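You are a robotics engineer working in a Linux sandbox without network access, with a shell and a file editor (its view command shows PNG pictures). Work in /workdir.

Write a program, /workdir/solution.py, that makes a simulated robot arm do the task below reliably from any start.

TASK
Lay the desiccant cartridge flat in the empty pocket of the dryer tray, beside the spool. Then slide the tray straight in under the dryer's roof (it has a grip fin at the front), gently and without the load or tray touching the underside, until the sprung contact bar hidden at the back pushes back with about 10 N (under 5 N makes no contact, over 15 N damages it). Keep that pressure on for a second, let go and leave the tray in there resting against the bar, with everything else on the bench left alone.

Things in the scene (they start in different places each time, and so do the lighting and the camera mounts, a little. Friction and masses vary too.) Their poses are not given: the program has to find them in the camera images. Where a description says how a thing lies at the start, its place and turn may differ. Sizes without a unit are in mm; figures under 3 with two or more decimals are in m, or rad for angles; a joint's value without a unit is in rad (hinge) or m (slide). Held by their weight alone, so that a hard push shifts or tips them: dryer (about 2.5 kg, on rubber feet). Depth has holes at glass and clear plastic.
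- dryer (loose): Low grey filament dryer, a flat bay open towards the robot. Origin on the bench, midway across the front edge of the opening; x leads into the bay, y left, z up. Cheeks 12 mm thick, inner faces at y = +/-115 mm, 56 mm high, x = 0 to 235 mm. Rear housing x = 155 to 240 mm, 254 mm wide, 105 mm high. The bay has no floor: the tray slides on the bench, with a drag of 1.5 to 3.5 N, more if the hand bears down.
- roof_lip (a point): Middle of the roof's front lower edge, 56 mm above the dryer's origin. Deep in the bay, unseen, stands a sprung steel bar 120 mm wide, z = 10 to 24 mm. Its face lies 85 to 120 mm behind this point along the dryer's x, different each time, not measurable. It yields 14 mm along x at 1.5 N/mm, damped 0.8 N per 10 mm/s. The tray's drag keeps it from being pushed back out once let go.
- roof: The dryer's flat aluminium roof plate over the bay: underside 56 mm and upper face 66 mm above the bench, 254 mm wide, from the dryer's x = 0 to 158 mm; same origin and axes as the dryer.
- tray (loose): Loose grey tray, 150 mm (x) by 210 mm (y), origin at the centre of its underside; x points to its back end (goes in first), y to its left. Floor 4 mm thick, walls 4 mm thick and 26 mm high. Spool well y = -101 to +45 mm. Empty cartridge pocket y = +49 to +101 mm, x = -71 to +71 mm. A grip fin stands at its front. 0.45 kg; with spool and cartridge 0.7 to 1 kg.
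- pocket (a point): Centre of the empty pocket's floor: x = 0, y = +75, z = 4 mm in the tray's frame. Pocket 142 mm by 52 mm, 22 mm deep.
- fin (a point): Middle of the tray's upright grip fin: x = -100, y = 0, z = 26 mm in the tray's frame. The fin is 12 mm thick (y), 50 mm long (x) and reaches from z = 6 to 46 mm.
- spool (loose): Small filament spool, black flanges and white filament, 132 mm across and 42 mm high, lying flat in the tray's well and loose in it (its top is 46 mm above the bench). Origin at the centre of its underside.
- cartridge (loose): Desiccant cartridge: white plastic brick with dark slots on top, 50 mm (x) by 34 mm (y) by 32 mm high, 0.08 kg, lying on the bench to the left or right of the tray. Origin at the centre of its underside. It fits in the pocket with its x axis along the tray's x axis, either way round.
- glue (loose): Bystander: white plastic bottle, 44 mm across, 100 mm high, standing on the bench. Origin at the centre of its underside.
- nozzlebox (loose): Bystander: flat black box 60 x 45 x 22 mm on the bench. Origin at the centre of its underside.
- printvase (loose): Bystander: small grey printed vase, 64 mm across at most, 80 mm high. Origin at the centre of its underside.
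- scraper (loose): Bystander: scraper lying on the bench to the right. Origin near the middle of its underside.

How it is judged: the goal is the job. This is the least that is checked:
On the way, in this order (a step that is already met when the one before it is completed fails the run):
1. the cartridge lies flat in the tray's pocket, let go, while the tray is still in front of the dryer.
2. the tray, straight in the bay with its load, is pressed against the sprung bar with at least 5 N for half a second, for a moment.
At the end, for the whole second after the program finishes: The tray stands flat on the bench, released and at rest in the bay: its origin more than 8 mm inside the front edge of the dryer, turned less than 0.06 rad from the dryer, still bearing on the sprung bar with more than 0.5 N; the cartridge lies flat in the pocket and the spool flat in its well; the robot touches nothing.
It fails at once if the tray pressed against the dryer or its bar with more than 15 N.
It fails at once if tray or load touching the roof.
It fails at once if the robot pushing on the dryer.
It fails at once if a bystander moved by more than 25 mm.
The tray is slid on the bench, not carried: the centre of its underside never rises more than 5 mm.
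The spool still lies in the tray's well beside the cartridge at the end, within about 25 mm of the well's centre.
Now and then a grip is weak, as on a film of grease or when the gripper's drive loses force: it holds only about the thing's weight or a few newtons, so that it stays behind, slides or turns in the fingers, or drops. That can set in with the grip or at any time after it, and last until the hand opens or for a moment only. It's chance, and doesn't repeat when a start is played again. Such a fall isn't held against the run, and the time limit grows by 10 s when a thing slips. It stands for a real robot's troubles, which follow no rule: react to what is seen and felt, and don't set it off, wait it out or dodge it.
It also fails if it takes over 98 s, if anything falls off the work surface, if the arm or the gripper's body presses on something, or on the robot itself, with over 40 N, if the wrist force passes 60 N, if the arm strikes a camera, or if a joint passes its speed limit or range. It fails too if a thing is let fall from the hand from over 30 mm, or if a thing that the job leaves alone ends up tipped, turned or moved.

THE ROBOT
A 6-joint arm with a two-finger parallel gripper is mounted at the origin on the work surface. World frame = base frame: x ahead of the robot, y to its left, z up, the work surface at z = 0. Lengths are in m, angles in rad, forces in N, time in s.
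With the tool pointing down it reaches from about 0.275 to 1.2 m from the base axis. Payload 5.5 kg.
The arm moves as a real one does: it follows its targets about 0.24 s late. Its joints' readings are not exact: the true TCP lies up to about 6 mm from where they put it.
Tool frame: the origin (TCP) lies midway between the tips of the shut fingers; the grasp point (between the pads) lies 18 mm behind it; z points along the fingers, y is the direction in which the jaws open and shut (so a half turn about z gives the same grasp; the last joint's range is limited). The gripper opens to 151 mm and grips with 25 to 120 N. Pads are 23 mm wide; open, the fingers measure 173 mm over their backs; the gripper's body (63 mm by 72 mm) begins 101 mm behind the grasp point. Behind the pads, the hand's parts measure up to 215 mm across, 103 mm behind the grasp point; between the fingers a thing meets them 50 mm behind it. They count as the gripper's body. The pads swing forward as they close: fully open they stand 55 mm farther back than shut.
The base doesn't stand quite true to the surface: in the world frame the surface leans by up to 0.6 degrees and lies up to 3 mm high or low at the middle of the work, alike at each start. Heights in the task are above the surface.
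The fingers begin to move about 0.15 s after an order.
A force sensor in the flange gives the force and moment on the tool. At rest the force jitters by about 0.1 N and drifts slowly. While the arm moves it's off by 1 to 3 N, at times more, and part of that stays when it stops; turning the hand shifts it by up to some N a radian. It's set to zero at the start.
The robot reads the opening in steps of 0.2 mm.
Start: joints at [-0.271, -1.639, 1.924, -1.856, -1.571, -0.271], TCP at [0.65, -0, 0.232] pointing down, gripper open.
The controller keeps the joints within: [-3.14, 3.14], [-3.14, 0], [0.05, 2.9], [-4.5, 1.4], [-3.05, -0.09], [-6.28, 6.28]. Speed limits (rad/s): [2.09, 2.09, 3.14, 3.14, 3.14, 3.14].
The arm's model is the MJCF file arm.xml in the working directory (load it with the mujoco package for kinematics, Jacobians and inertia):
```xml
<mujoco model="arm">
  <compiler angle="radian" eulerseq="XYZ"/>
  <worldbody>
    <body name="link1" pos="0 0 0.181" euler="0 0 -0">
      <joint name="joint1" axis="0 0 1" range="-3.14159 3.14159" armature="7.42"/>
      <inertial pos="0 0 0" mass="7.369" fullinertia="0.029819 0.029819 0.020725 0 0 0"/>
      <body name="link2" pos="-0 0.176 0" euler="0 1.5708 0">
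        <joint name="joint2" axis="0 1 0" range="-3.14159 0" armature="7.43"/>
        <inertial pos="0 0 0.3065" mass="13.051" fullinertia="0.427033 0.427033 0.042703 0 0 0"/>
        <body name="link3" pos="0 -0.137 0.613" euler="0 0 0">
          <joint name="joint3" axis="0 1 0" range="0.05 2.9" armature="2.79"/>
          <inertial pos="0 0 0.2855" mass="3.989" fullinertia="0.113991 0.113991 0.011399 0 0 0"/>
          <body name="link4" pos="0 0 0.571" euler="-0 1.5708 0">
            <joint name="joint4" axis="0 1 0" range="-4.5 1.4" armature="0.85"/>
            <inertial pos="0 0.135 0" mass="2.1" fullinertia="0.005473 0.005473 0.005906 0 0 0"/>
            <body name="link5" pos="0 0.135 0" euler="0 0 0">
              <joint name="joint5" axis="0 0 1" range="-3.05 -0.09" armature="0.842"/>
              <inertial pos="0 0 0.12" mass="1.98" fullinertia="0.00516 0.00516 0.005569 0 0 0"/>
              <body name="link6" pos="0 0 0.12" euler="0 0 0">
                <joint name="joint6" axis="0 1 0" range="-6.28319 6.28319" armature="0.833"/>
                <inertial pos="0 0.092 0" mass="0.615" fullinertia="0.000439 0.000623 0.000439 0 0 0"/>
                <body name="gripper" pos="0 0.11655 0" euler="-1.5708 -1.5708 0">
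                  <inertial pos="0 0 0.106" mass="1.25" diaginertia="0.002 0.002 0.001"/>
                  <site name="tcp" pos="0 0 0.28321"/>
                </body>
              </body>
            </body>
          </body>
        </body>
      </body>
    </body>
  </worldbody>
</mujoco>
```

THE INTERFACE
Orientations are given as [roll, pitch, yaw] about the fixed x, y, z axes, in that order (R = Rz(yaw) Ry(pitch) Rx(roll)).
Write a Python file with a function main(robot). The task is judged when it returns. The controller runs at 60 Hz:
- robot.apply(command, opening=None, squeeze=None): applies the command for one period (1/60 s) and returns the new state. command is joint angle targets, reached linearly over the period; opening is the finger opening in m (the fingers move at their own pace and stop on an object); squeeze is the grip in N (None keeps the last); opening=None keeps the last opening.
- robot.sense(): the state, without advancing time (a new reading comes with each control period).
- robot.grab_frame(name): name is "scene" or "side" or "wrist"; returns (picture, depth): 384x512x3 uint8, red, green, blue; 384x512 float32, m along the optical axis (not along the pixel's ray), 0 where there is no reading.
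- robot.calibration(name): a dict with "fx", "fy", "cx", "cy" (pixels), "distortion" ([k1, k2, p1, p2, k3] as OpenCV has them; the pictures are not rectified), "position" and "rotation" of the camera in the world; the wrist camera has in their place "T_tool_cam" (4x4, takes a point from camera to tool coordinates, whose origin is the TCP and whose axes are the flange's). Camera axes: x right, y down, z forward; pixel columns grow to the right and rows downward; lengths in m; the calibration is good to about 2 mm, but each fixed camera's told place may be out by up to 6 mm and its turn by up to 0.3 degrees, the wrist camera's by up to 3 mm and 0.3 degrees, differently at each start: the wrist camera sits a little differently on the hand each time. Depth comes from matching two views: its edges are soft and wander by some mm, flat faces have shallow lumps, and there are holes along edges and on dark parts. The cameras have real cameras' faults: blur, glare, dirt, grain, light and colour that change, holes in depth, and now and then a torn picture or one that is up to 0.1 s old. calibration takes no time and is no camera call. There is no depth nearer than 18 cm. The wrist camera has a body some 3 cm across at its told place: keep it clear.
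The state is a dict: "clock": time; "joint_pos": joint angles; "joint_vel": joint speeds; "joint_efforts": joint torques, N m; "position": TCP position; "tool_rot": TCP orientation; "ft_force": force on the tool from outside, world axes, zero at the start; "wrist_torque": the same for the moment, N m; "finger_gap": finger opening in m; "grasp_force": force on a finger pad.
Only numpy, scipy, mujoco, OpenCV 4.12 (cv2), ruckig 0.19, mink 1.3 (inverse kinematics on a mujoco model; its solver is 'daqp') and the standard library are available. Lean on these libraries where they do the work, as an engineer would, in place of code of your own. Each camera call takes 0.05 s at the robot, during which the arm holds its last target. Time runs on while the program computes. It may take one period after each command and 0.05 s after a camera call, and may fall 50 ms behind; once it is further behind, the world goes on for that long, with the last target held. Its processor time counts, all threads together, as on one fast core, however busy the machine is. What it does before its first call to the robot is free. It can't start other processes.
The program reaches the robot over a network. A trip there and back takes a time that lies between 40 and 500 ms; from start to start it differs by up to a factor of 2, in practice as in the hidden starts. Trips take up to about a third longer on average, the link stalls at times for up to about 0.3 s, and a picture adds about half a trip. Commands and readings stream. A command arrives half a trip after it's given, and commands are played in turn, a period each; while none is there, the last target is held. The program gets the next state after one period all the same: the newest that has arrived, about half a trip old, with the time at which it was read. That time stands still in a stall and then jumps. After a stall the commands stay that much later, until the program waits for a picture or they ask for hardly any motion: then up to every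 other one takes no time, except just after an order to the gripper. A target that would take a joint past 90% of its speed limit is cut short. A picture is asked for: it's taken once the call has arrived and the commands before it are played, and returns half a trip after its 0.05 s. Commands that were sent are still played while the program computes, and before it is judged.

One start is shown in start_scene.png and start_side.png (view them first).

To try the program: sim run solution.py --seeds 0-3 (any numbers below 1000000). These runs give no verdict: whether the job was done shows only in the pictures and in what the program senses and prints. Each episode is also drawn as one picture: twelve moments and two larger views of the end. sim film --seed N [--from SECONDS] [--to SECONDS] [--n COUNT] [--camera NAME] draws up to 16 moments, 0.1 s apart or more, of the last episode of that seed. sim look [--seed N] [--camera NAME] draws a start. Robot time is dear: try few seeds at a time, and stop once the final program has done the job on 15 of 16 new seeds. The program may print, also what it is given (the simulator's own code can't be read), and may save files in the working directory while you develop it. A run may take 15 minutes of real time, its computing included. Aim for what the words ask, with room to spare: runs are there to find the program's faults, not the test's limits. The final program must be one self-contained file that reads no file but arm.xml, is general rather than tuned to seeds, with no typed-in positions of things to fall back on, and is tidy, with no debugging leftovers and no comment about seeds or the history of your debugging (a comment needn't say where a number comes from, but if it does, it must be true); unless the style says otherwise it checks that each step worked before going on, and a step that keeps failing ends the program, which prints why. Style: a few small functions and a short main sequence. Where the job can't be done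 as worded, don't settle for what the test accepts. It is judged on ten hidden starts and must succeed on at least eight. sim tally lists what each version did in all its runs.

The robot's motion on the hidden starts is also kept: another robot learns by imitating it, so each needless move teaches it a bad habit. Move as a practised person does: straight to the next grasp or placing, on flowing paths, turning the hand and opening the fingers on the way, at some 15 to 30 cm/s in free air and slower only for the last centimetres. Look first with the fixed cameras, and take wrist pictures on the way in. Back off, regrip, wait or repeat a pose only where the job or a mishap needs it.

```bash
cd /workdir; ls -la; cat arm.xml | head -5; sim --help; nproc; python -V
```

View /workdir/start_scene.png

View /workdir/start_side.png

```text
total 512
drwxr-xr-x  3 agent agent   4096 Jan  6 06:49 .
drwxr-xr-x 23 root  root    4096 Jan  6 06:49 ..
-rw-r--r--  1 agent agent   1917 Jan  1  1970 arm.xml
drwxr-xr-x  2 agent agent   4096 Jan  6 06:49 pics
-rw-r--r--  1 agent agent 256203 Jan  1  1970 start_scene.png
-rw-r--r--  1 agent agent 247576 Jan  1  1970 start_side.png
<mujoco model="arm">
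  <compiler angle="radian" eulerseq="XYZ"/>
  <worldbody>
    <body name="link1" pos="0 0 0.181" euler="0 0 -0">
      <joint name="joint1" axis="0 0 1" range="-3.14159 3.14159" armature="7.42"/>
usage: sim [-h] {run,look,film,tally} ...

positional arguments:
  {run,look,film,tally}

options:
  -h, --help            show this help message and exit
4
Python 3.13.15
```

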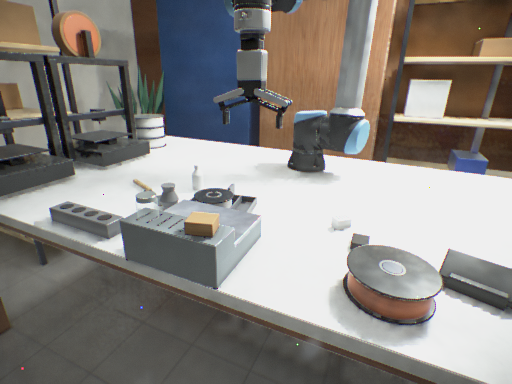

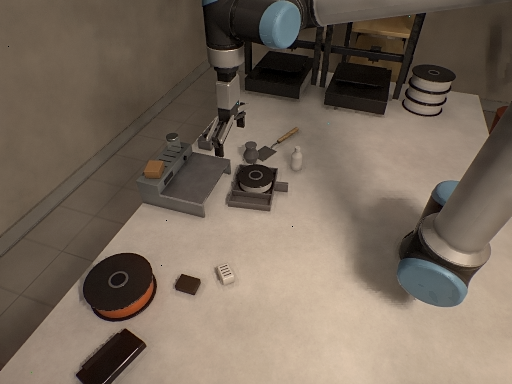

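```bash
cd /workdir; for c in run look film tally; do sim $c --help; done; ls pics; sim tally; python -c "import matplotlib; print(matplotlib.__version__)"; pip list 2>/dev/null
```

```text
usage: sim run [-h] [--seeds SEEDS] [--film] program

positional arguments:
  program

options:
  -h, --help     show this help message and exit
  --seeds SEEDS
  --film
usage: sim look [-h] [--seed SEED] [--camera CAMERA]

options:
  -h, --help       show this help message and exit
  --seed SEED
  --camera CAMERA
usage: sim film [-h] [--seed SEED] [--from START] [--to STOP] [--n N]
                [--camera CAMERA]

options:
  -h, --help       show this help message and exit
  --seed SEED
  --from START
  --to STOP
  --n N
  --camera CAMERA
usage: sim tally [-h] [program]

positional arguments:
  program

options:
  -h, --help  show this help message and exit
no runs yet
Traceback (most recent call last):
  File "<string>", line 1, in <module>
    import matplotlib; print(matplotlib.__version__)
    ^^^^^^^^^^^^^^^^^
ModuleNotFoundError: No module named 'matplotlib'
```

```bash
cd /workdir; mkdir -p dev data; cat > dev/cap.py <<'E'
import numpy as np, pickle, time, os
def main(robot):
    out={}
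    s=robot.sense(); print(s)
    for n in ("scene","side","wrist","side","scene","wrist"):
        t=robot.sense()["clock"]
        im,d=robot.grab_frame(n)
        out.setdefault(n,[]).append((im,d,robot.calibration(n),robot.sense()))
        print(n,t,robot.sense()["clock"])
    for n in ("scene","side","wrist"): print(robot.calibration(n))
    k=len(os.listdir("data"))
    pickle.dump(out,open("data/cap%d_%d.pkl"%(k,os.getpid()),"wb"))
E
sim run dev/cap.py --seeds 0-5; ls data pics
```

```text
seed 0: ran (2.52 s)
  peaks (forces smoothed over 0.04 s; joint_speed as a share of its limit): {'wrist_N': 0.04, 'joint_speed': 0.0}
  printed:
    {'clock': 0.0, 'joint_pos': array([-0.27100168, -1.6387007 ,  1.92420318, -1.8562993 , -1.57079971,
           -0.27100468]), 'joint_vel': array([ 1.26848135e-04, -4.06455896e-04, -2.79577105e-04, -7.95553296e-04,
           -1.18672126e-04,  9.69148918e-06]), 'joint_efforts': array([ 2.45942206e-01, -4.05353736e+01, -4.71226076e+01, -4.51881493e+00,
            1.31423079e-02,  7.19346443e-03]), 'position': array([ 6.50014062e-01, -8.26611598e-06,  2.32009103e-01]), 'tool_rot': array([3.14158926e+00, 4.27037845e-07, 3.00813140e-06]), 'ft_force': array([0., 0., 0.]), 'wrist_torque': array([-4.46164073e-05, -6.27767104e-04,  3.79742850e-04]), 'grasp_force': 0.0, 'finger_gap': 0.150792}
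    scene 0.0 0.1583
    side 0.1583 0.3917
    wrist 0.3917 0.5833
    side 0.5833 0.775
    scene 0.775 0.975
    wrist 0.975 1.175
    {'fx': 293.08000000000004, 'fy': 293.168, 'cx': 257.48400000000004, 'cy': 186.324, 'distortion': array([-0.0326 ,  0.03686, -0.00016, -0.00024, -0.01284]), 'position': array([1.37403288, 0.34510927, 0.45126388]), 'rotation': array([-1.99019345, -0.00384953,  1.99342222])}
    {'fx': 345.12, 'fy': 344.74666666666667, 'cx': 263.21733333333333, 'cy': 191.98, 'distortion': array([-5.457e-02,  6.415e-02,  2.800e-04, -1.000e-05, -2.073e-02]), 'position': array([0.31351072, 0.78268216, 0.82331475]), 'rotation': array([-2.2983487 , -0.01696456, -2.80537605])}
    {'fx': 266.9866666666667, 'fy': 270.7733333333333, 'cx': 255.5, 'cy': 191.5, 'distortion': array([-0.0428, -0.001 ,  0.    ,  0.    ,  0.    ]), 'T_tool_cam': array([[-3.90814635e-04, -9.33219221e-01, -3.59307296e-01,
             9.88887972e-02],
           [ 9.99999586e-01, -6.59889611e-04,  6.26224956e-04,
            -1.50741578e-02],
           [-8.21508317e-04, -3.59306902e-01,  9.33219093e-01,
            -2.21945905e-01],
           [ 0.00000000e+00,  0.00000000e+00,  0.00000000e+00,
             1.00000000e+00]])}
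seed 1: ran (2.35 s)
  peaks (forces smoothed over 0.04 s; joint_speed as a share of its limit): {'wrist_N': 0.04, 'joint_speed': 0.0}
  printed:
    {'clock': 0.0, 'joint_pos': array([-0.27099951, -1.63869871,  1.92420016, -1.85630146, -1.5707991 ,
           -0.27099895]), 'joint_vel': array([-4.56696551e-04,  4.90240960e-06, -1.55117083e-04, -4.79469403e-04,
            1.50515059e-03,  7.45990874e-04]), 'joint_efforts': array([ 2.49849682e-01, -4.05590020e+01, -4.71136894e+01, -4.51613898e+00,
            3.30539366e-02,  1.67657122e-02]), 'position': array([ 6.50016691e-01, -7.33235485e-06,  2.32010137e-01]), 'tool_rot': array([ 3.14158900e+00, -2.81639982e-06, -5.59946913e-07]), 'ft_force': array([0., 0., 0.]), 'wrist_torque': array([0.00727618, 0.00485051, 0.00274174]), 'grasp_force': 0.0, 'finger_gap': 0.150792}
    scene 0.0 0.125
    side 0.125 0.3
    wrist 0.3 0.4833
    side 0.4833 0.6583
    scene 0.6583 0.825
    wrist 0.825 1.0083
    {'fx': 293.08000000000004, 'fy': 293.168, 'cx': 257.48400000000004, 'cy': 186.324, 'distortion': array([-0.0326 ,  0.03686, -0.00016, -0.00024, -0.01284]), 'position': array([1.37680695, 0.3235016 , 0.41299675]), 'rotation': array([-1.96451981, -0.00381408,  1.96044591])}
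    {'fx': 345.12, 'fy': 344.74666666666667, 'cx': 263.21733333333333, 'cy': 191.98, 'distortion': array([-5.457e-02,  6.415e-02,  2.800e-04, -1.000e-05, -2.073e-02]), 'position': array([0.31308468, 0.79708385, 0.83766063]), 'rotation': array([-2.3055576 ,  0.01406742, -2.83757421])}
    {'fx': 266.9866666666667, 'fy': 270.7733333333333, 'cx': 255.5, 'cy': 191.5, 'distortion': array([-0.0428, -0.001 ,  0.    ,  0.    ,  0.    ]), 'T_tool_cam': array([[-3.90814635e-04, -9.33219221e-01, -3.59307296e-01,
             9.88889927e-02],
           [ 9.99999586e-01, -6.59889611e-04,  6.26224956e-04,
            -1.50776725e-02],
           [-8.21508317e-04, -3.59306902e-01,  9.33219093e-01,
            -2.21944486e-01],
           [ 0.00000000e+00,  0.00000000e+00,  0.00000000e+00,
             1.00000000e+00]])}
seed 2: ran (2.5 s)
  peaks (forces smoothed over 0.04 s; joint_speed as a share of its limit): {'wrist_N': 0.04, 'joint_speed': 0.0}
  printed:
    {'clock': 0.0, 'joint_pos': array([-0.27099659, -1.63869864,  1.92420155, -1.85629951, -1.57080146,
           -0.27099721]), 'joint_vel': array([-0.00056193, -0.00052196,  0.0011021 , -0.00013988,  0.00109626,
           -0.0006108 ]), 'joint_efforts': array([ 2.46006938e-01, -4.05748854e+01, -4.71233118e+01, -4.51917415e+00,
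            1.47773198e-02, -1.29937974e-02]), 'position': array([ 6.50014935e-01, -5.92588474e-06,  2.32008924e-01]), 'tool_rot': array([3.14158764e+00, 1.11620942e-06, 6.19384815e-07]), 'ft_force': array([0., 0., 0.]), 'wrist_torque': array([-0.0001117 ,  0.00105707,  0.00079713]), 'grasp_force': 0.0, 'finger_gap': 0.150792}
    scene 0.0 0.15
    side 0.15 0.35
    wrist 0.35 0.55
    side 0.55 0.7417
    scene 0.7417 0.9417
    wrist 0.9417 1.1417
    {'fx': 293.08000000000004, 'fy': 293.168, 'cx': 257.48400000000004, 'cy': 186.324, 'distortion': array([-0.0326 ,  0.03686, -0.00016, -0.00024, -0.01284]), 'position': array([1.39333401, 0.35119408, 0.43699241]), 'rotation': array([-1.97834336,  0.02674783,  1.99926128])}
    {'fx': 345.12, 'fy': 344.74666666666667, 'cx': 263.21733333333333, 'cy': 191.98, 'distortion': array([-5.457e-02,  6.415e-02,  2.800e-04, -1.000e-05, -2.073e-02]), 'position': array([0.30936911, 0.80112514, 0.85939898]), 'rotation': array([-2.30490907, -0.00389103, -2.80388741])}
    {'fx': 266.9866666666667, 'fy': 270.7733333333333, 'cx': 255.5, 'cy': 191.5, 'distortion': array([-0.0428, -0.001 ,  0.    ,  0.    ,  0.    ]), 'T_tool_cam': array([[-3.90814635e-04, -9.33219221e-01, -3.59307296e-01,
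             9.88889943e-02],
           [ 9.99999586e-01, -6.59889611e-04,  6.26224956e-04,
            -1.50850896e-02],
           [-8.21508317e-04, -3.59306902e-01,  9.33219093e-01,
            -2.21941276e-01],
           [ 0.00000000e+00,  0.00000000e+00,  0.00000000e+00,
             1.00000000e+00]])}
seed 3: ran (2.15 s)
  peaks (forces smoothed over 0.04 s; joint_speed as a share of its limit): {'wrist_N': 0.04, 'joint_speed': 0.0}
  printed:
    {'clock': 0.0, 'joint_pos': array([-0.27099869, -1.63869903,  1.92419939, -1.85629975, -1.57079618,
           -0.27100009]), 'joint_vel': array([-7.00897926e-04,  2.77771564e-04,  6.57828920e-04,  2.80930909e-05,
            4.18244661e-04, -4.12631917e-04]), 'joint_efforts': array([ 2.30925670e-01, -4.06015709e+01, -4.71273712e+01, -4.49895865e+00,
            2.32802727e-02, -2.59815332e-03]), 'position': array([ 6.50016745e-01, -5.60610048e-06,  2.32010645e-01]), 'tool_rot': array([ 3.14159198e+00, -2.99774738e-06,  1.39869870e-06]), 'ft_force': array([0., 0., 0.]), 'wrist_torque': array([-0.00572813,  0.00089718,  0.0043667 ]), 'grasp_force': 0.0, 'finger_gap': 0.150792}
    scene 0.0 0.1083
    side 0.1083 0.2583
    wrist 0.2583 0.3917
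    side 0.3917 0.5333
    scene 0.5333 0.675
    wrist 0.675 0.8167
    {'fx': 293.08000000000004, 'fy': 293.168, 'cx': 257.48400000000004, 'cy': 186.324, 'distortion': array([-0.0326 ,  0.03686, -0.00016, -0.00024, -0.01284]), 'position': array([1.3925585 , 0.33576   , 0.43834581]), 'rotation': array([-1.98261782,  0.01196751,  1.98745966])}
    {'fx': 345.12, 'fy': 344.74666666666667, 'cx': 263.21733333333333, 'cy': 191.98, 'distortion': array([-5.457e-02,  6.415e-02,  2.800e-04, -1.000e-05, -2.073e-02]), 'position': array([0.29305748, 0.80653975, 0.82389992]), 'rotation': array([-2.26830362, -0.01028846, -2.81583678])}
    {'fx': 266.9866666666667, 'fy': 270.7733333333333, 'cx': 255.5, 'cy': 191.5, 'distortion': array([-0.0428, -0.001 ,  0.    ,  0.    ,  0.    ]), 'T_tool_cam': array([[-3.90814635e-04, -9.33219221e-01, -3.59307296e-01,
             9.88899224e-02],
           [ 9.99999586e-01, -6.59889611e-04,  6.26224956e-04,
            -1.50775042e-02],
           [-8.21508317e-04, -3.59306902e-01,  9.33219093e-01,
            -2.21945131e-01],
           [ 0.00000000e+00,  0.00000000e+00,  0.00000000e+00,
             1.00000000e+00]])}
seed 4: ran (2.3 s)
  peaks (forces smoothed over 0.04 s; joint_speed as a share of its limit): {'wrist_N': 0.04, 'joint_speed': 0.0}
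  printed:
    {'clock': 0.0, 'joint_pos': array([-0.270999  , -1.63869862,  1.92420094, -1.85629801, -1.57079864,
           -0.27100024]), 'joint_vel': array([-3.87355116e-04,  5.59718488e-05,  3.25457141e-04, -8.21018449e-04,
            1.95467932e-04,  2.10421096e-04]), 'joint_efforts': array([ 2.42864497e-01, -4.05888661e+01, -4.71274519e+01, -4.51202851e+00,
           -1.33726012e-03, -9.87451010e-03]), 'position': array([ 6.50014992e-01, -6.34051531e-06,  2.32009144e-01]), 'tool_rot': array([3.14159059e+00, 1.22792413e-06, 1.24191352e-06]), 'ft_force': array([0., 0., 0.]), 'wrist_torque': array([ 0.00101613, -0.00190049,  0.00889338]), 'grasp_force': 0.0, 'finger_gap': 0.150792}
    scene 0.0 0.125
    side 0.125 0.3
    wrist 0.3 0.4583
    side 0.4583 0.6333
    scene 0.6333 0.7917
    wrist 0.7917 0.9667
    {'fx': 293.08000000000004, 'fy': 293.168, 'cx': 257.48400000000004, 'cy': 186.324, 'distortion': array([-0.0326 ,  0.03686, -0.00016, -0.00024, -0.01284]), 'position': array([1.39012963, 0.36084074, 0.43786047]), 'rotation': array([-1.95970919,  0.0125497 ,  1.97560294])}
    {'fx': 345.12, 'fy': 344.74666666666667, 'cx': 263.21733333333333, 'cy': 191.98, 'distortion': array([-5.457e-02,  6.415e-02,  2.800e-04, -1.000e-05, -2.073e-02]), 'position': array([0.32872526, 0.77001464, 0.85233269]), 'rotation': array([-2.32081697, -0.00643911, -2.85579268])}
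    {'fx': 266.9866666666667, 'fy': 270.7733333333333, 'cx': 255.5, 'cy': 191.5, 'distortion': array([-0.0428, -0.001 ,  0.    ,  0.    ,  0.    ]), 'T_tool_cam': array([[-3.90814635e-04, -9.33219221e-01, -3.59307296e-01,
             9.88885162e-02],
           [ 9.99999586e-01, -6.59889611e-04,  6.26224956e-04,
            -1.50766450e-02],
           [-8.21508317e-04, -3.59306902e-01,  9.33219093e-01,
            -2.21944642e-01],
           [ 0.00000000e+00,  0.00000000e+00,  0.00000000e+00,
             1.00000000e+00]])}
seed 5: ran (2.33 s)
  peaks (forces smoothed over 0.04 s; joint_speed as a share of its limit): {'wrist_N': 0.04, 'joint_speed': 0.0}
  printed:
    {'clock': 0.0, 'joint_pos': array([-0.27099853, -1.63870092,  1.92420038, -1.85630306, -1.57079823,
           -0.27100296]), 'joint_vel': array([-6.58280981e-05,  7.46731967e-04,  1.54078350e-04, -1.19751746e-03,
            8.45024125e-04, -3.57639047e-06]), 'joint_efforts': array([ 2.44646831e-01, -4.06218911e+01, -4.71455000e+01, -4.50372342e+00,
           -6.17345586e-03,  8.37481672e-03]), 'position': array([ 6.50017172e-01, -6.47088640e-06,  2.32011566e-01]), 'tool_rot': array([ 3.14158887e+00, -6.50430004e-06,  4.43530690e-06]), 'ft_force': array([0., 0., 0.]), 'wrist_torque': array([-0.0085589 , -0.00301026, -0.00073019]), 'grasp_force': 0.0, 'finger_gap': 0.150792}
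    scene 0.0 0.1333
    side 0.1333 0.3
    wrist 0.3 0.4833
    side 0.4833 0.6417
    scene 0.6417 0.8167
    wrist 0.8167 0.9917
    {'fx': 293.08000000000004, 'fy': 293.168, 'cx': 257.48400000000004, 'cy': 186.324, 'distortion': array([-0.0326 ,  0.03686, -0.00016, -0.00024, -0.01284]), 'position': array([1.38035743, 0.33283309, 0.43719631]), 'rotation': array([-1.96927939, -0.01669841,  2.00236109])}
    {'fx': 345.12, 'fy': 344.74666666666667, 'cx': 263.21733333333333, 'cy': 191.98, 'distortion': array([-5.457e-02,  6.415e-02,  2.800e-04, -1.000e-05, -2.073e-02]), 'position': array([0.29611256, 0.79380047, 0.84313096]), 'rotation': array([-2.28937454,  0.01932056, -2.82987652])}
    {'fx': 266.9866666666667, 'fy': 270.7733333333333, 'cx': 255.5, 'cy': 191.5, 'distortion': array([-0.0428, -0.001 ,  0.    ,  0.    ,  0.    ]), 'T_tool_cam': array([[-3.90814635e-04, -9.33219221e-01, -3.59307296e-01,
             9.88891339e-02],
           [ 9.99999586e-01, -6.59889611e-04,  6.26224956e-04,
            -1.50829525e-02],
           [-8.21508317e-04, -3.59306902e-01,  9.33219093e-01,
            -2.21942281e-01],
           [ 0.00000000e+00,  0.00000000e+00,  0.00000000e+00,
             1.00000000e+00]])}
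6 run
data:
cap0_920.pkl
cap1_915.pkl
cap2_913.pkl
cap3_918.pkl
cap4_2198.pkl
cap5_2201.pkl

pics:
```

```bash
cd /workdir; cat > dev/v1.py <<'E'
import pickle,glob,cv2,numpy as np
from scipy.spatial.transform import Rotation as Ro
fs=sorted(glob.glob("data/cap*"))
D=[pickle.load(open(f,"rb")) for f in fs]
def cloud(d,c,s):
    K=np.array([[c['fx'],0,c['cx']],[0,c['fy'],c['cy']],[0,0,1]])
    u,v=np.meshgrid(np.arange(512.),np.arange(384.))
    r=cv2.undistortPoints(np.stack([u,v],-1).reshape(-1,1,2),K,np.array(c['distortion'])).reshape(384,512,2)
    P=np.dstack([r,np.ones((384,512))])*d[...,None]
    if 'T_tool_cam' in c:
        R=Ro.from_euler('xyz',s['tool_rot']).as_matrix();T=c['T_tool_cam']
        return P@(R@T[:3,:3]).T+R@T[:3,3]+s['position']
    return P@Ro.from_euler('xyz',c['rotation']).as_matrix().T+c['position']
for n in("scene","side","wrist"):
    rows=[]
    for o in D:
        im,d,c,s=o[n][0]
        P=cloud(d,c,s)
        h=cv2.applyColorMap(np.clip((P[...,2]+.01)/.12*255,0,255).astype(np.uint8),cv2.COLORMAP_TURBO);h[d==0]=0
        rows.append(np.hstack([im[...,::-1],h]))
    cv2.imwrite(f"pics/{n}.png",np.vstack([np.hstack(rows[i:i+2]) for i in(0,2,4)]))
E
python dev/v1.py
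```

View /workdir/pics/side.png

View /workdir/pics/scene.png

View /workdir/pics/wrist.png

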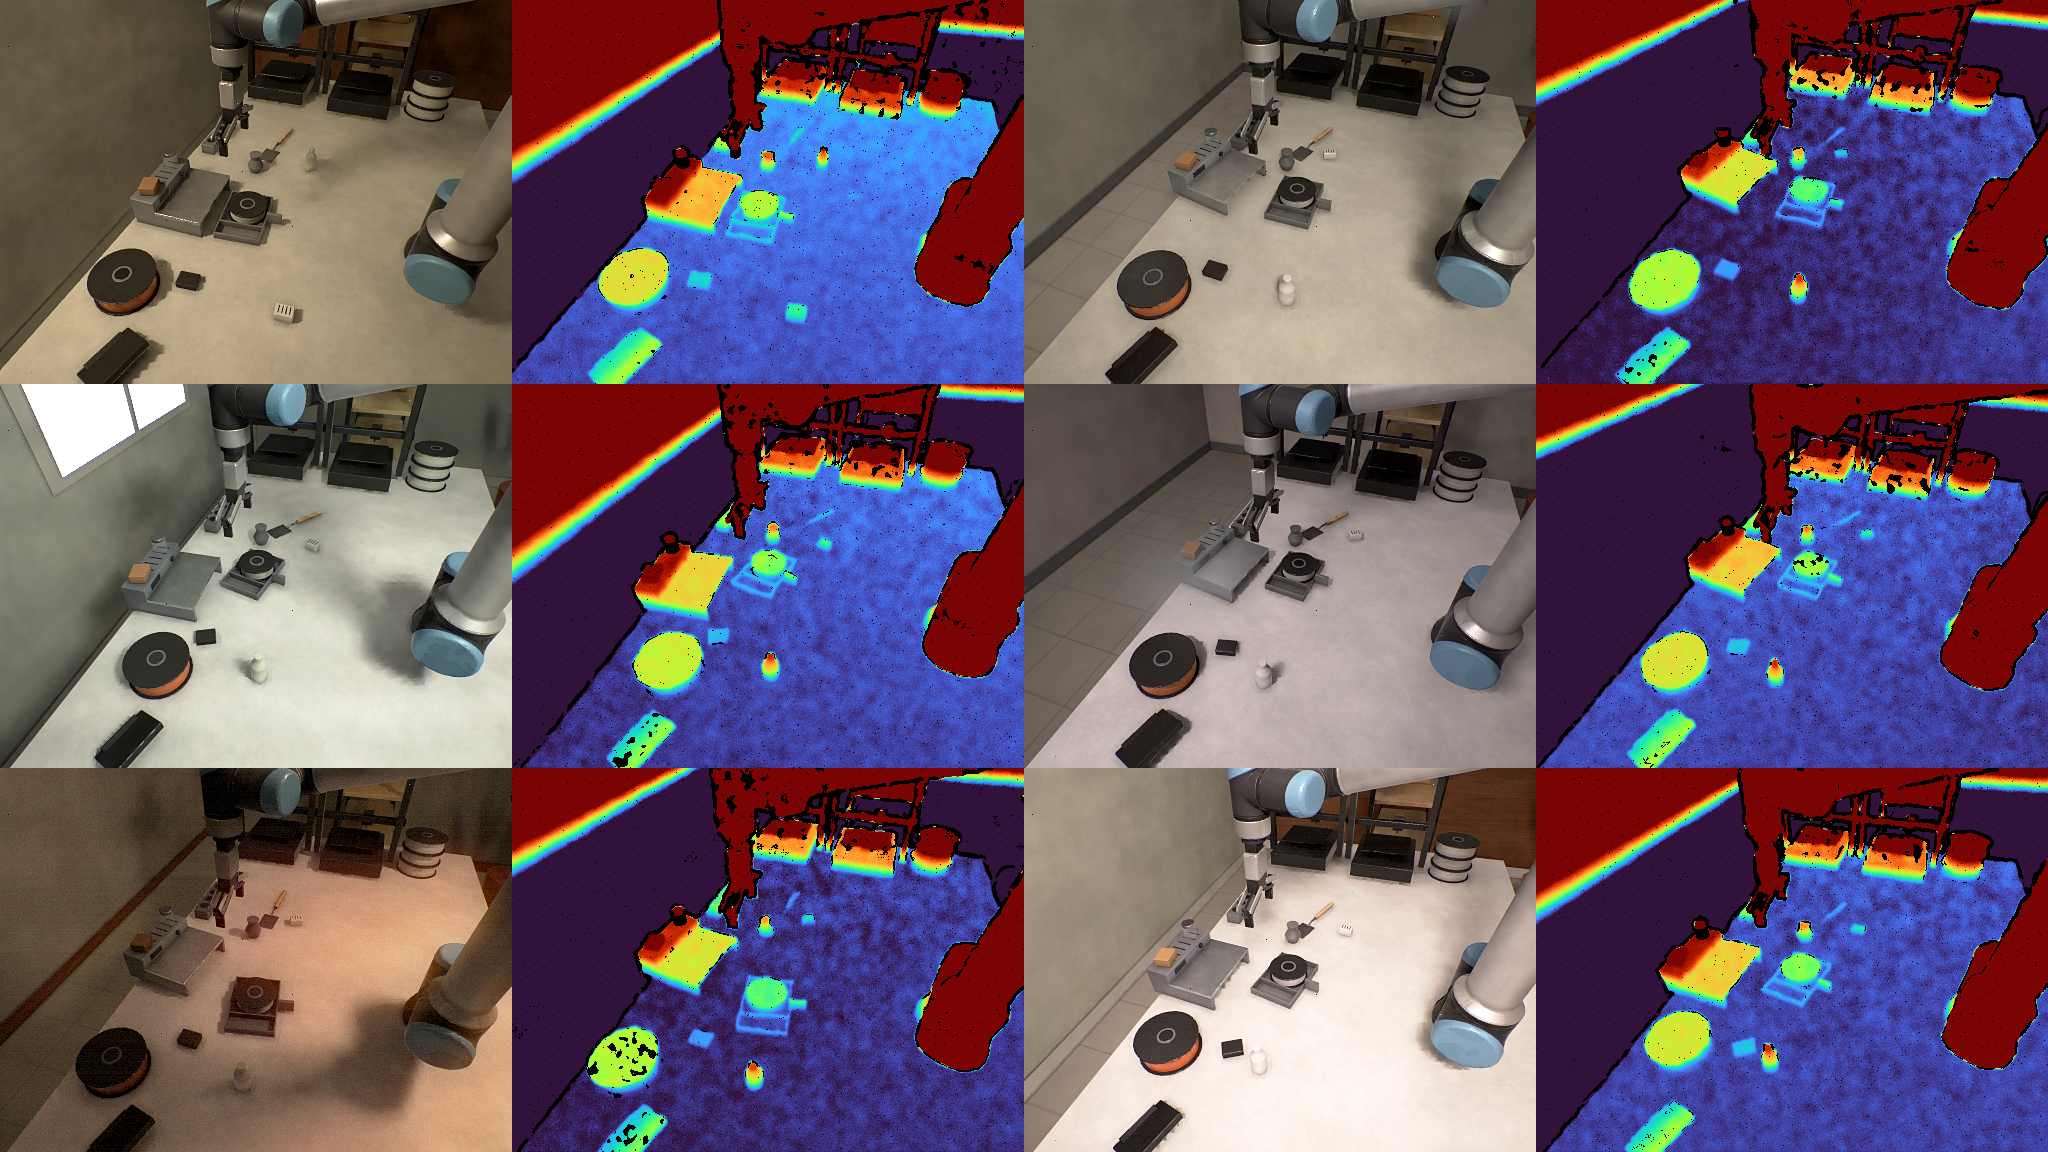

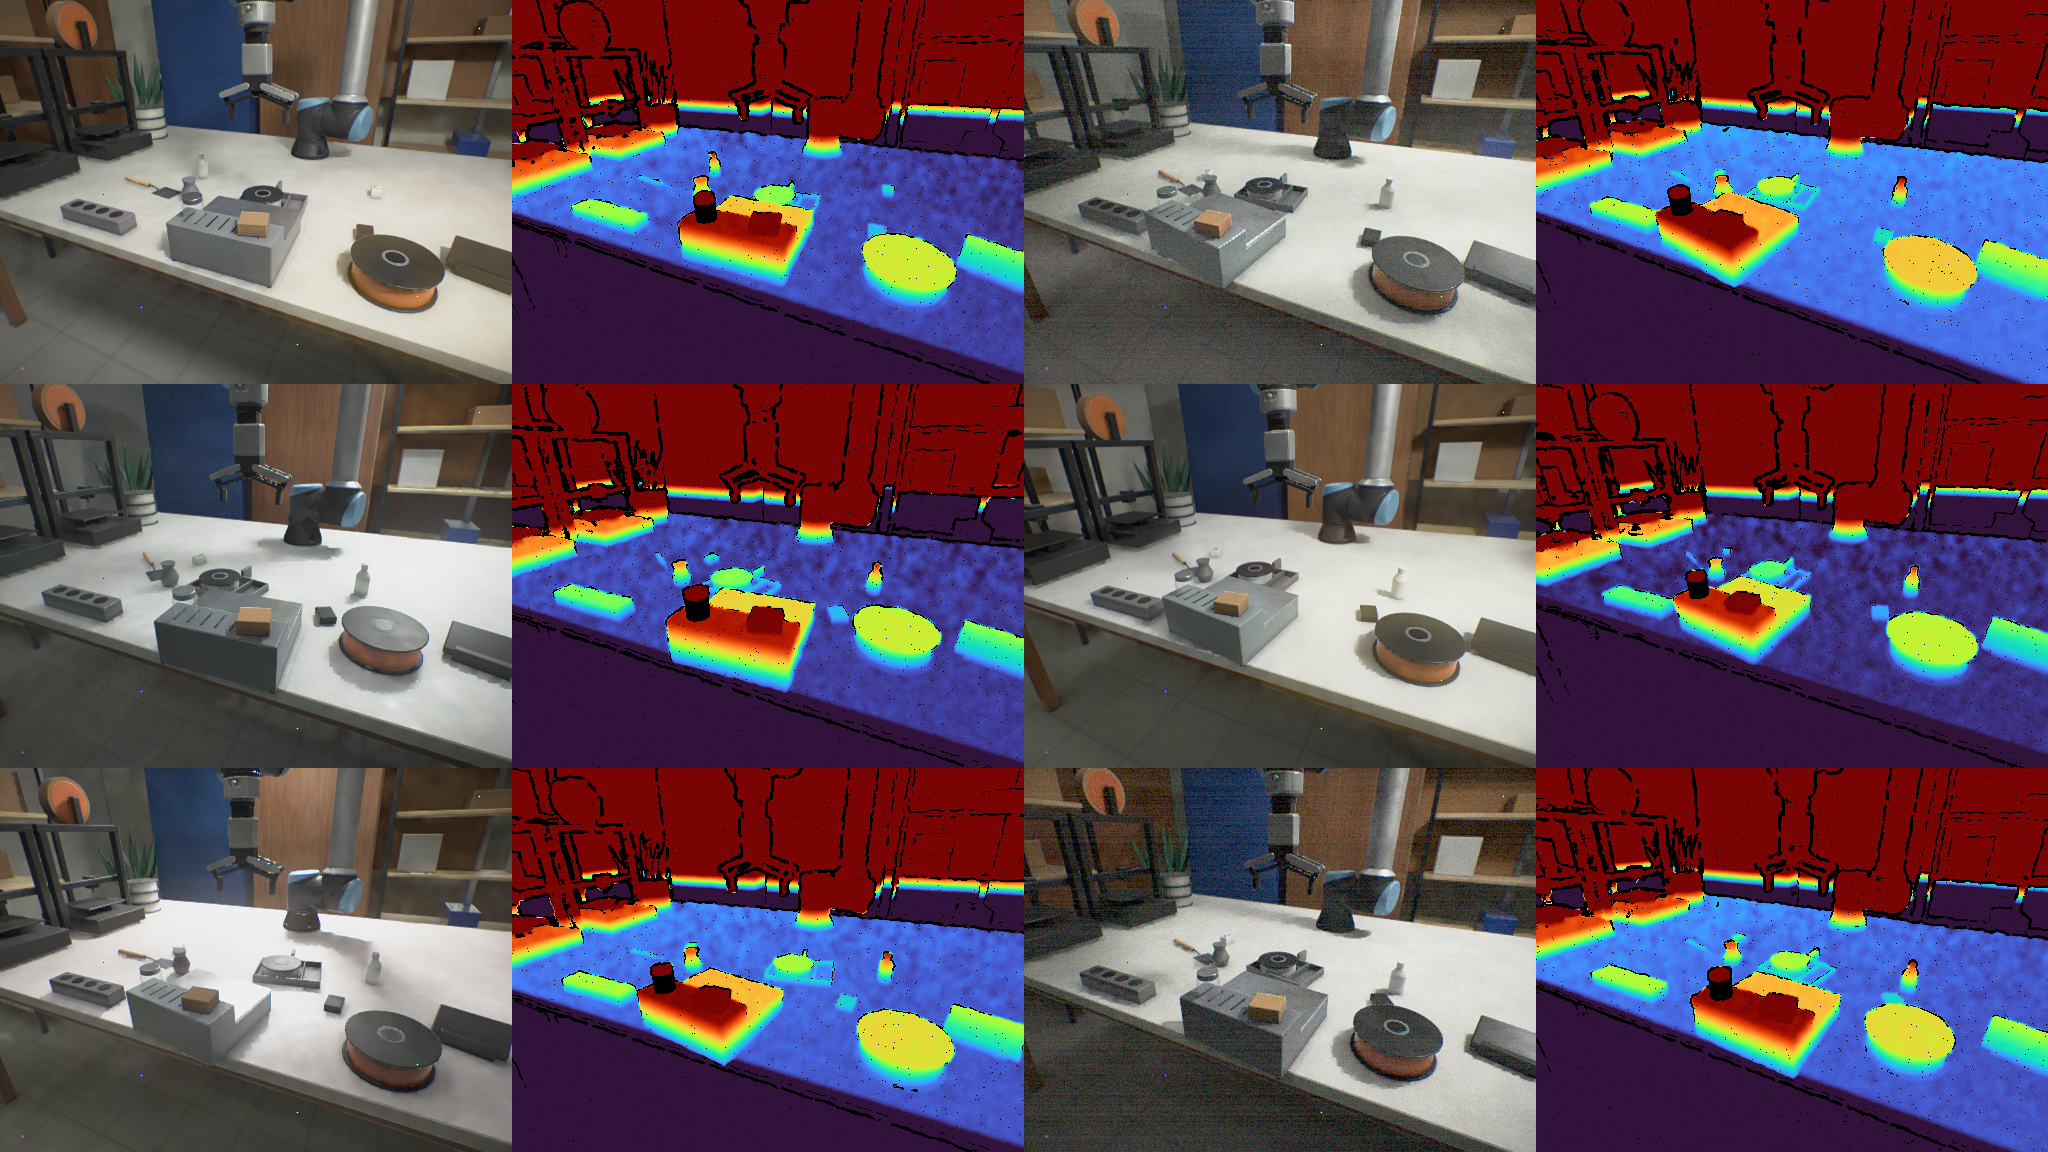

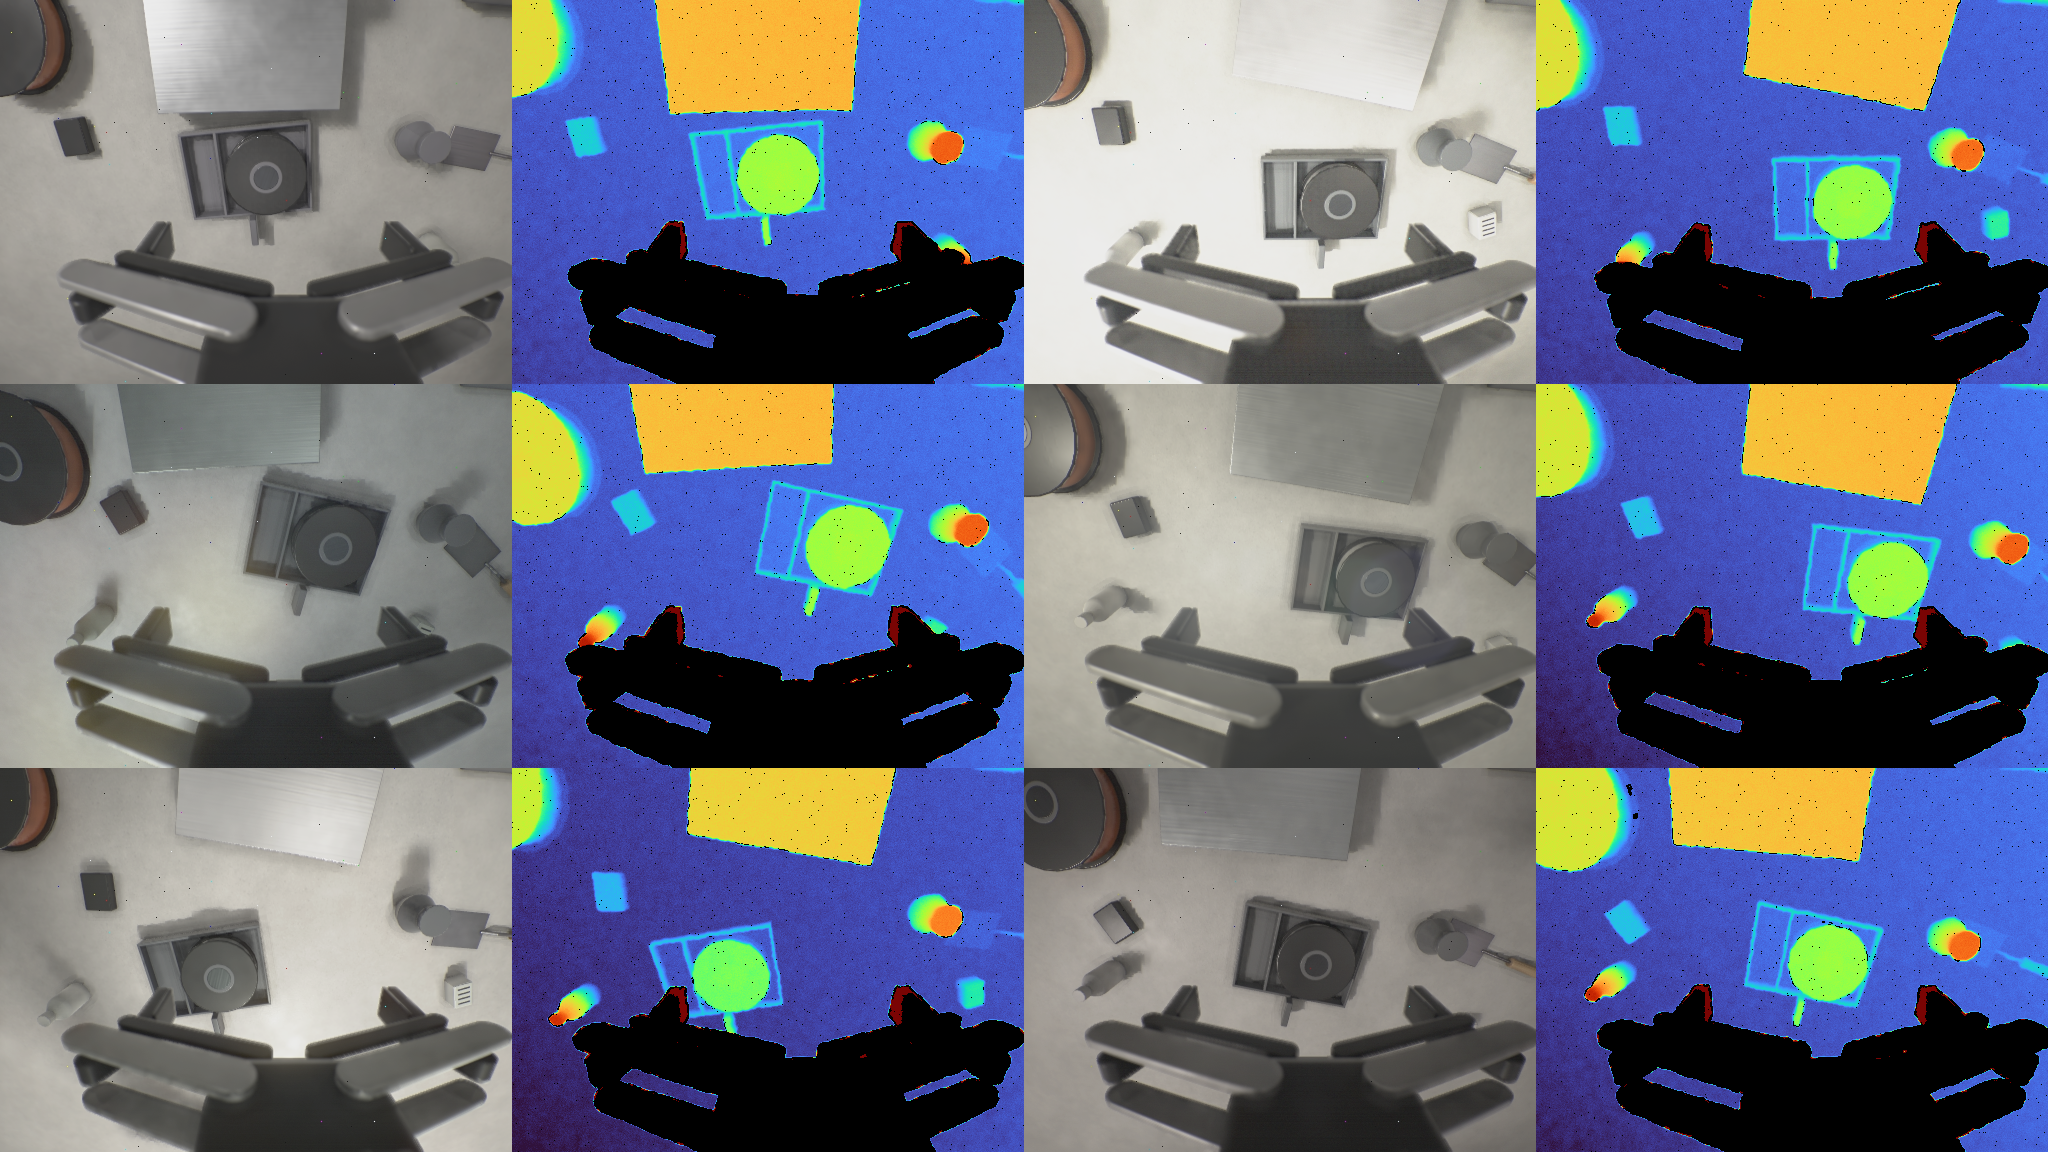

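```bash
cd /workdir; cat > dev/v2.py <<'E'
exec(open('dev/v1.py').read().split('for n in(')[0])
def plane(P,ok):
    Q=P[ok&(abs(P[...,2])<.02)&(P[...,0]>.3)&(P[...,0]<1)&(abs(P[...,1])<.5)][::7]
    w=np.ones(len(Q),bool)
    for t in(.008,.005,.004,.004):
        c=np.linalg.lstsq(np.c_[Q[w,0]-.6,Q[w,1],np.ones(w.sum())],Q[w,2],rcond=None)[0]
        r=Q[:,2]-np.c_[Q[:,0]-.6,Q[:,1],np.ones(len(Q))]@c; w=abs(r)<t
    return c,r[w].std()
rows=[]
for o in D:
    row=[]
    for n in("side","scene","wrist"):
        im,d,c,s=o[n][0]
        P=cloud(d,c,s);pl,sd=plane(P,d>0);print(n,np.round(pl*1000,1),round(sd*1000,2),end=' | ')
        h=P[...,2]-(pl[0]*(P[...,0]-.6)+pl[1]*P[...,1]+pl[2])
        ok=(d>0)&(h<.15)
        i=((1.05-P[...,0])/.002).astype(int);j=((.5-P[...,1])/.002).astype(int)
        ok&=(i>=0)&(i<375)&(j>=0)&(j<500)
        M=np.full((375,500),-1.);np.maximum.at(M,(i[ok],j[ok]),h[ok])
        M=np.where(M<-.5,cv2.dilate(M,np.ones((3,3))),M)
        g=cv2.applyColorMap(np.clip((M+.01)/.12*255,0,255).astype(np.uint8),cv2.COLORMAP_TURBO);g[M<-.5]=0
        if n!='scene':row.append(g)
    print()
    rows.append(np.hstack(row))
cv2.imwrite("pics/top.png",np.vstack([np.hstack(rows[i:i+2]) for i in(0,2,4)]))
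im,d,c,s=D[1]['wrist'][0];P=cloud(d,c,s)
h=cv2.applyColorMap(np.clip((P[...,2]+.005)/.07*255,0,255).astype(np.uint8),cv2.COLORMAP_TURBO);h[d==0]=0
cv2.imwrite("pics/z.png",cv2.resize(np.vstack([im[60:290,200:512,::-1],h[60:290,200:512]]),None,fx=3,fy=3,interpolation=cv2.INTER_NEAREST))
E
python dev/v2.py
```

View /workdir/pics/top.png

View /workdir/pics/z.png

```text
side [  1.  -10.6   5.8] 1.78 | scene [ 1.  -6.6  1. ] 1.51 | wrist [ 4.6 -5.9  3.8] 1.1 | 
side [-4.6 -2.6 -6.1] 1.81 | scene [-5.2 -1.5  8.7] 1.43 | wrist [ 4.7 -4.1  1.7] 1.08 | 
side [-2.8 -5.9  0.1] 1.82 | scene [ 0.4 -2.3 -2. ] 1.51 | wrist [ 4.6 -7.   3.4] 1.1 | 
side [ 4.  -2.5  0.4] 1.85 | scene [-0.6  0.  -5. ] 1.45 | wrist [  5.7 -10.9   1.8] 1.08 | 
side [-3.1 -2.7 -5.4] 1.86 | scene [-3.2 -4.6  4.8] 1.49 | wrist [ 4.1 -7.  -1.9] 1.06 | 
side [ 2.  -3.  -0.8] 1.84 | scene [-3.4 -6.6  5.2] 1.48 | wrist [ 5.9 -8.8  1.8] 1.07 |
```

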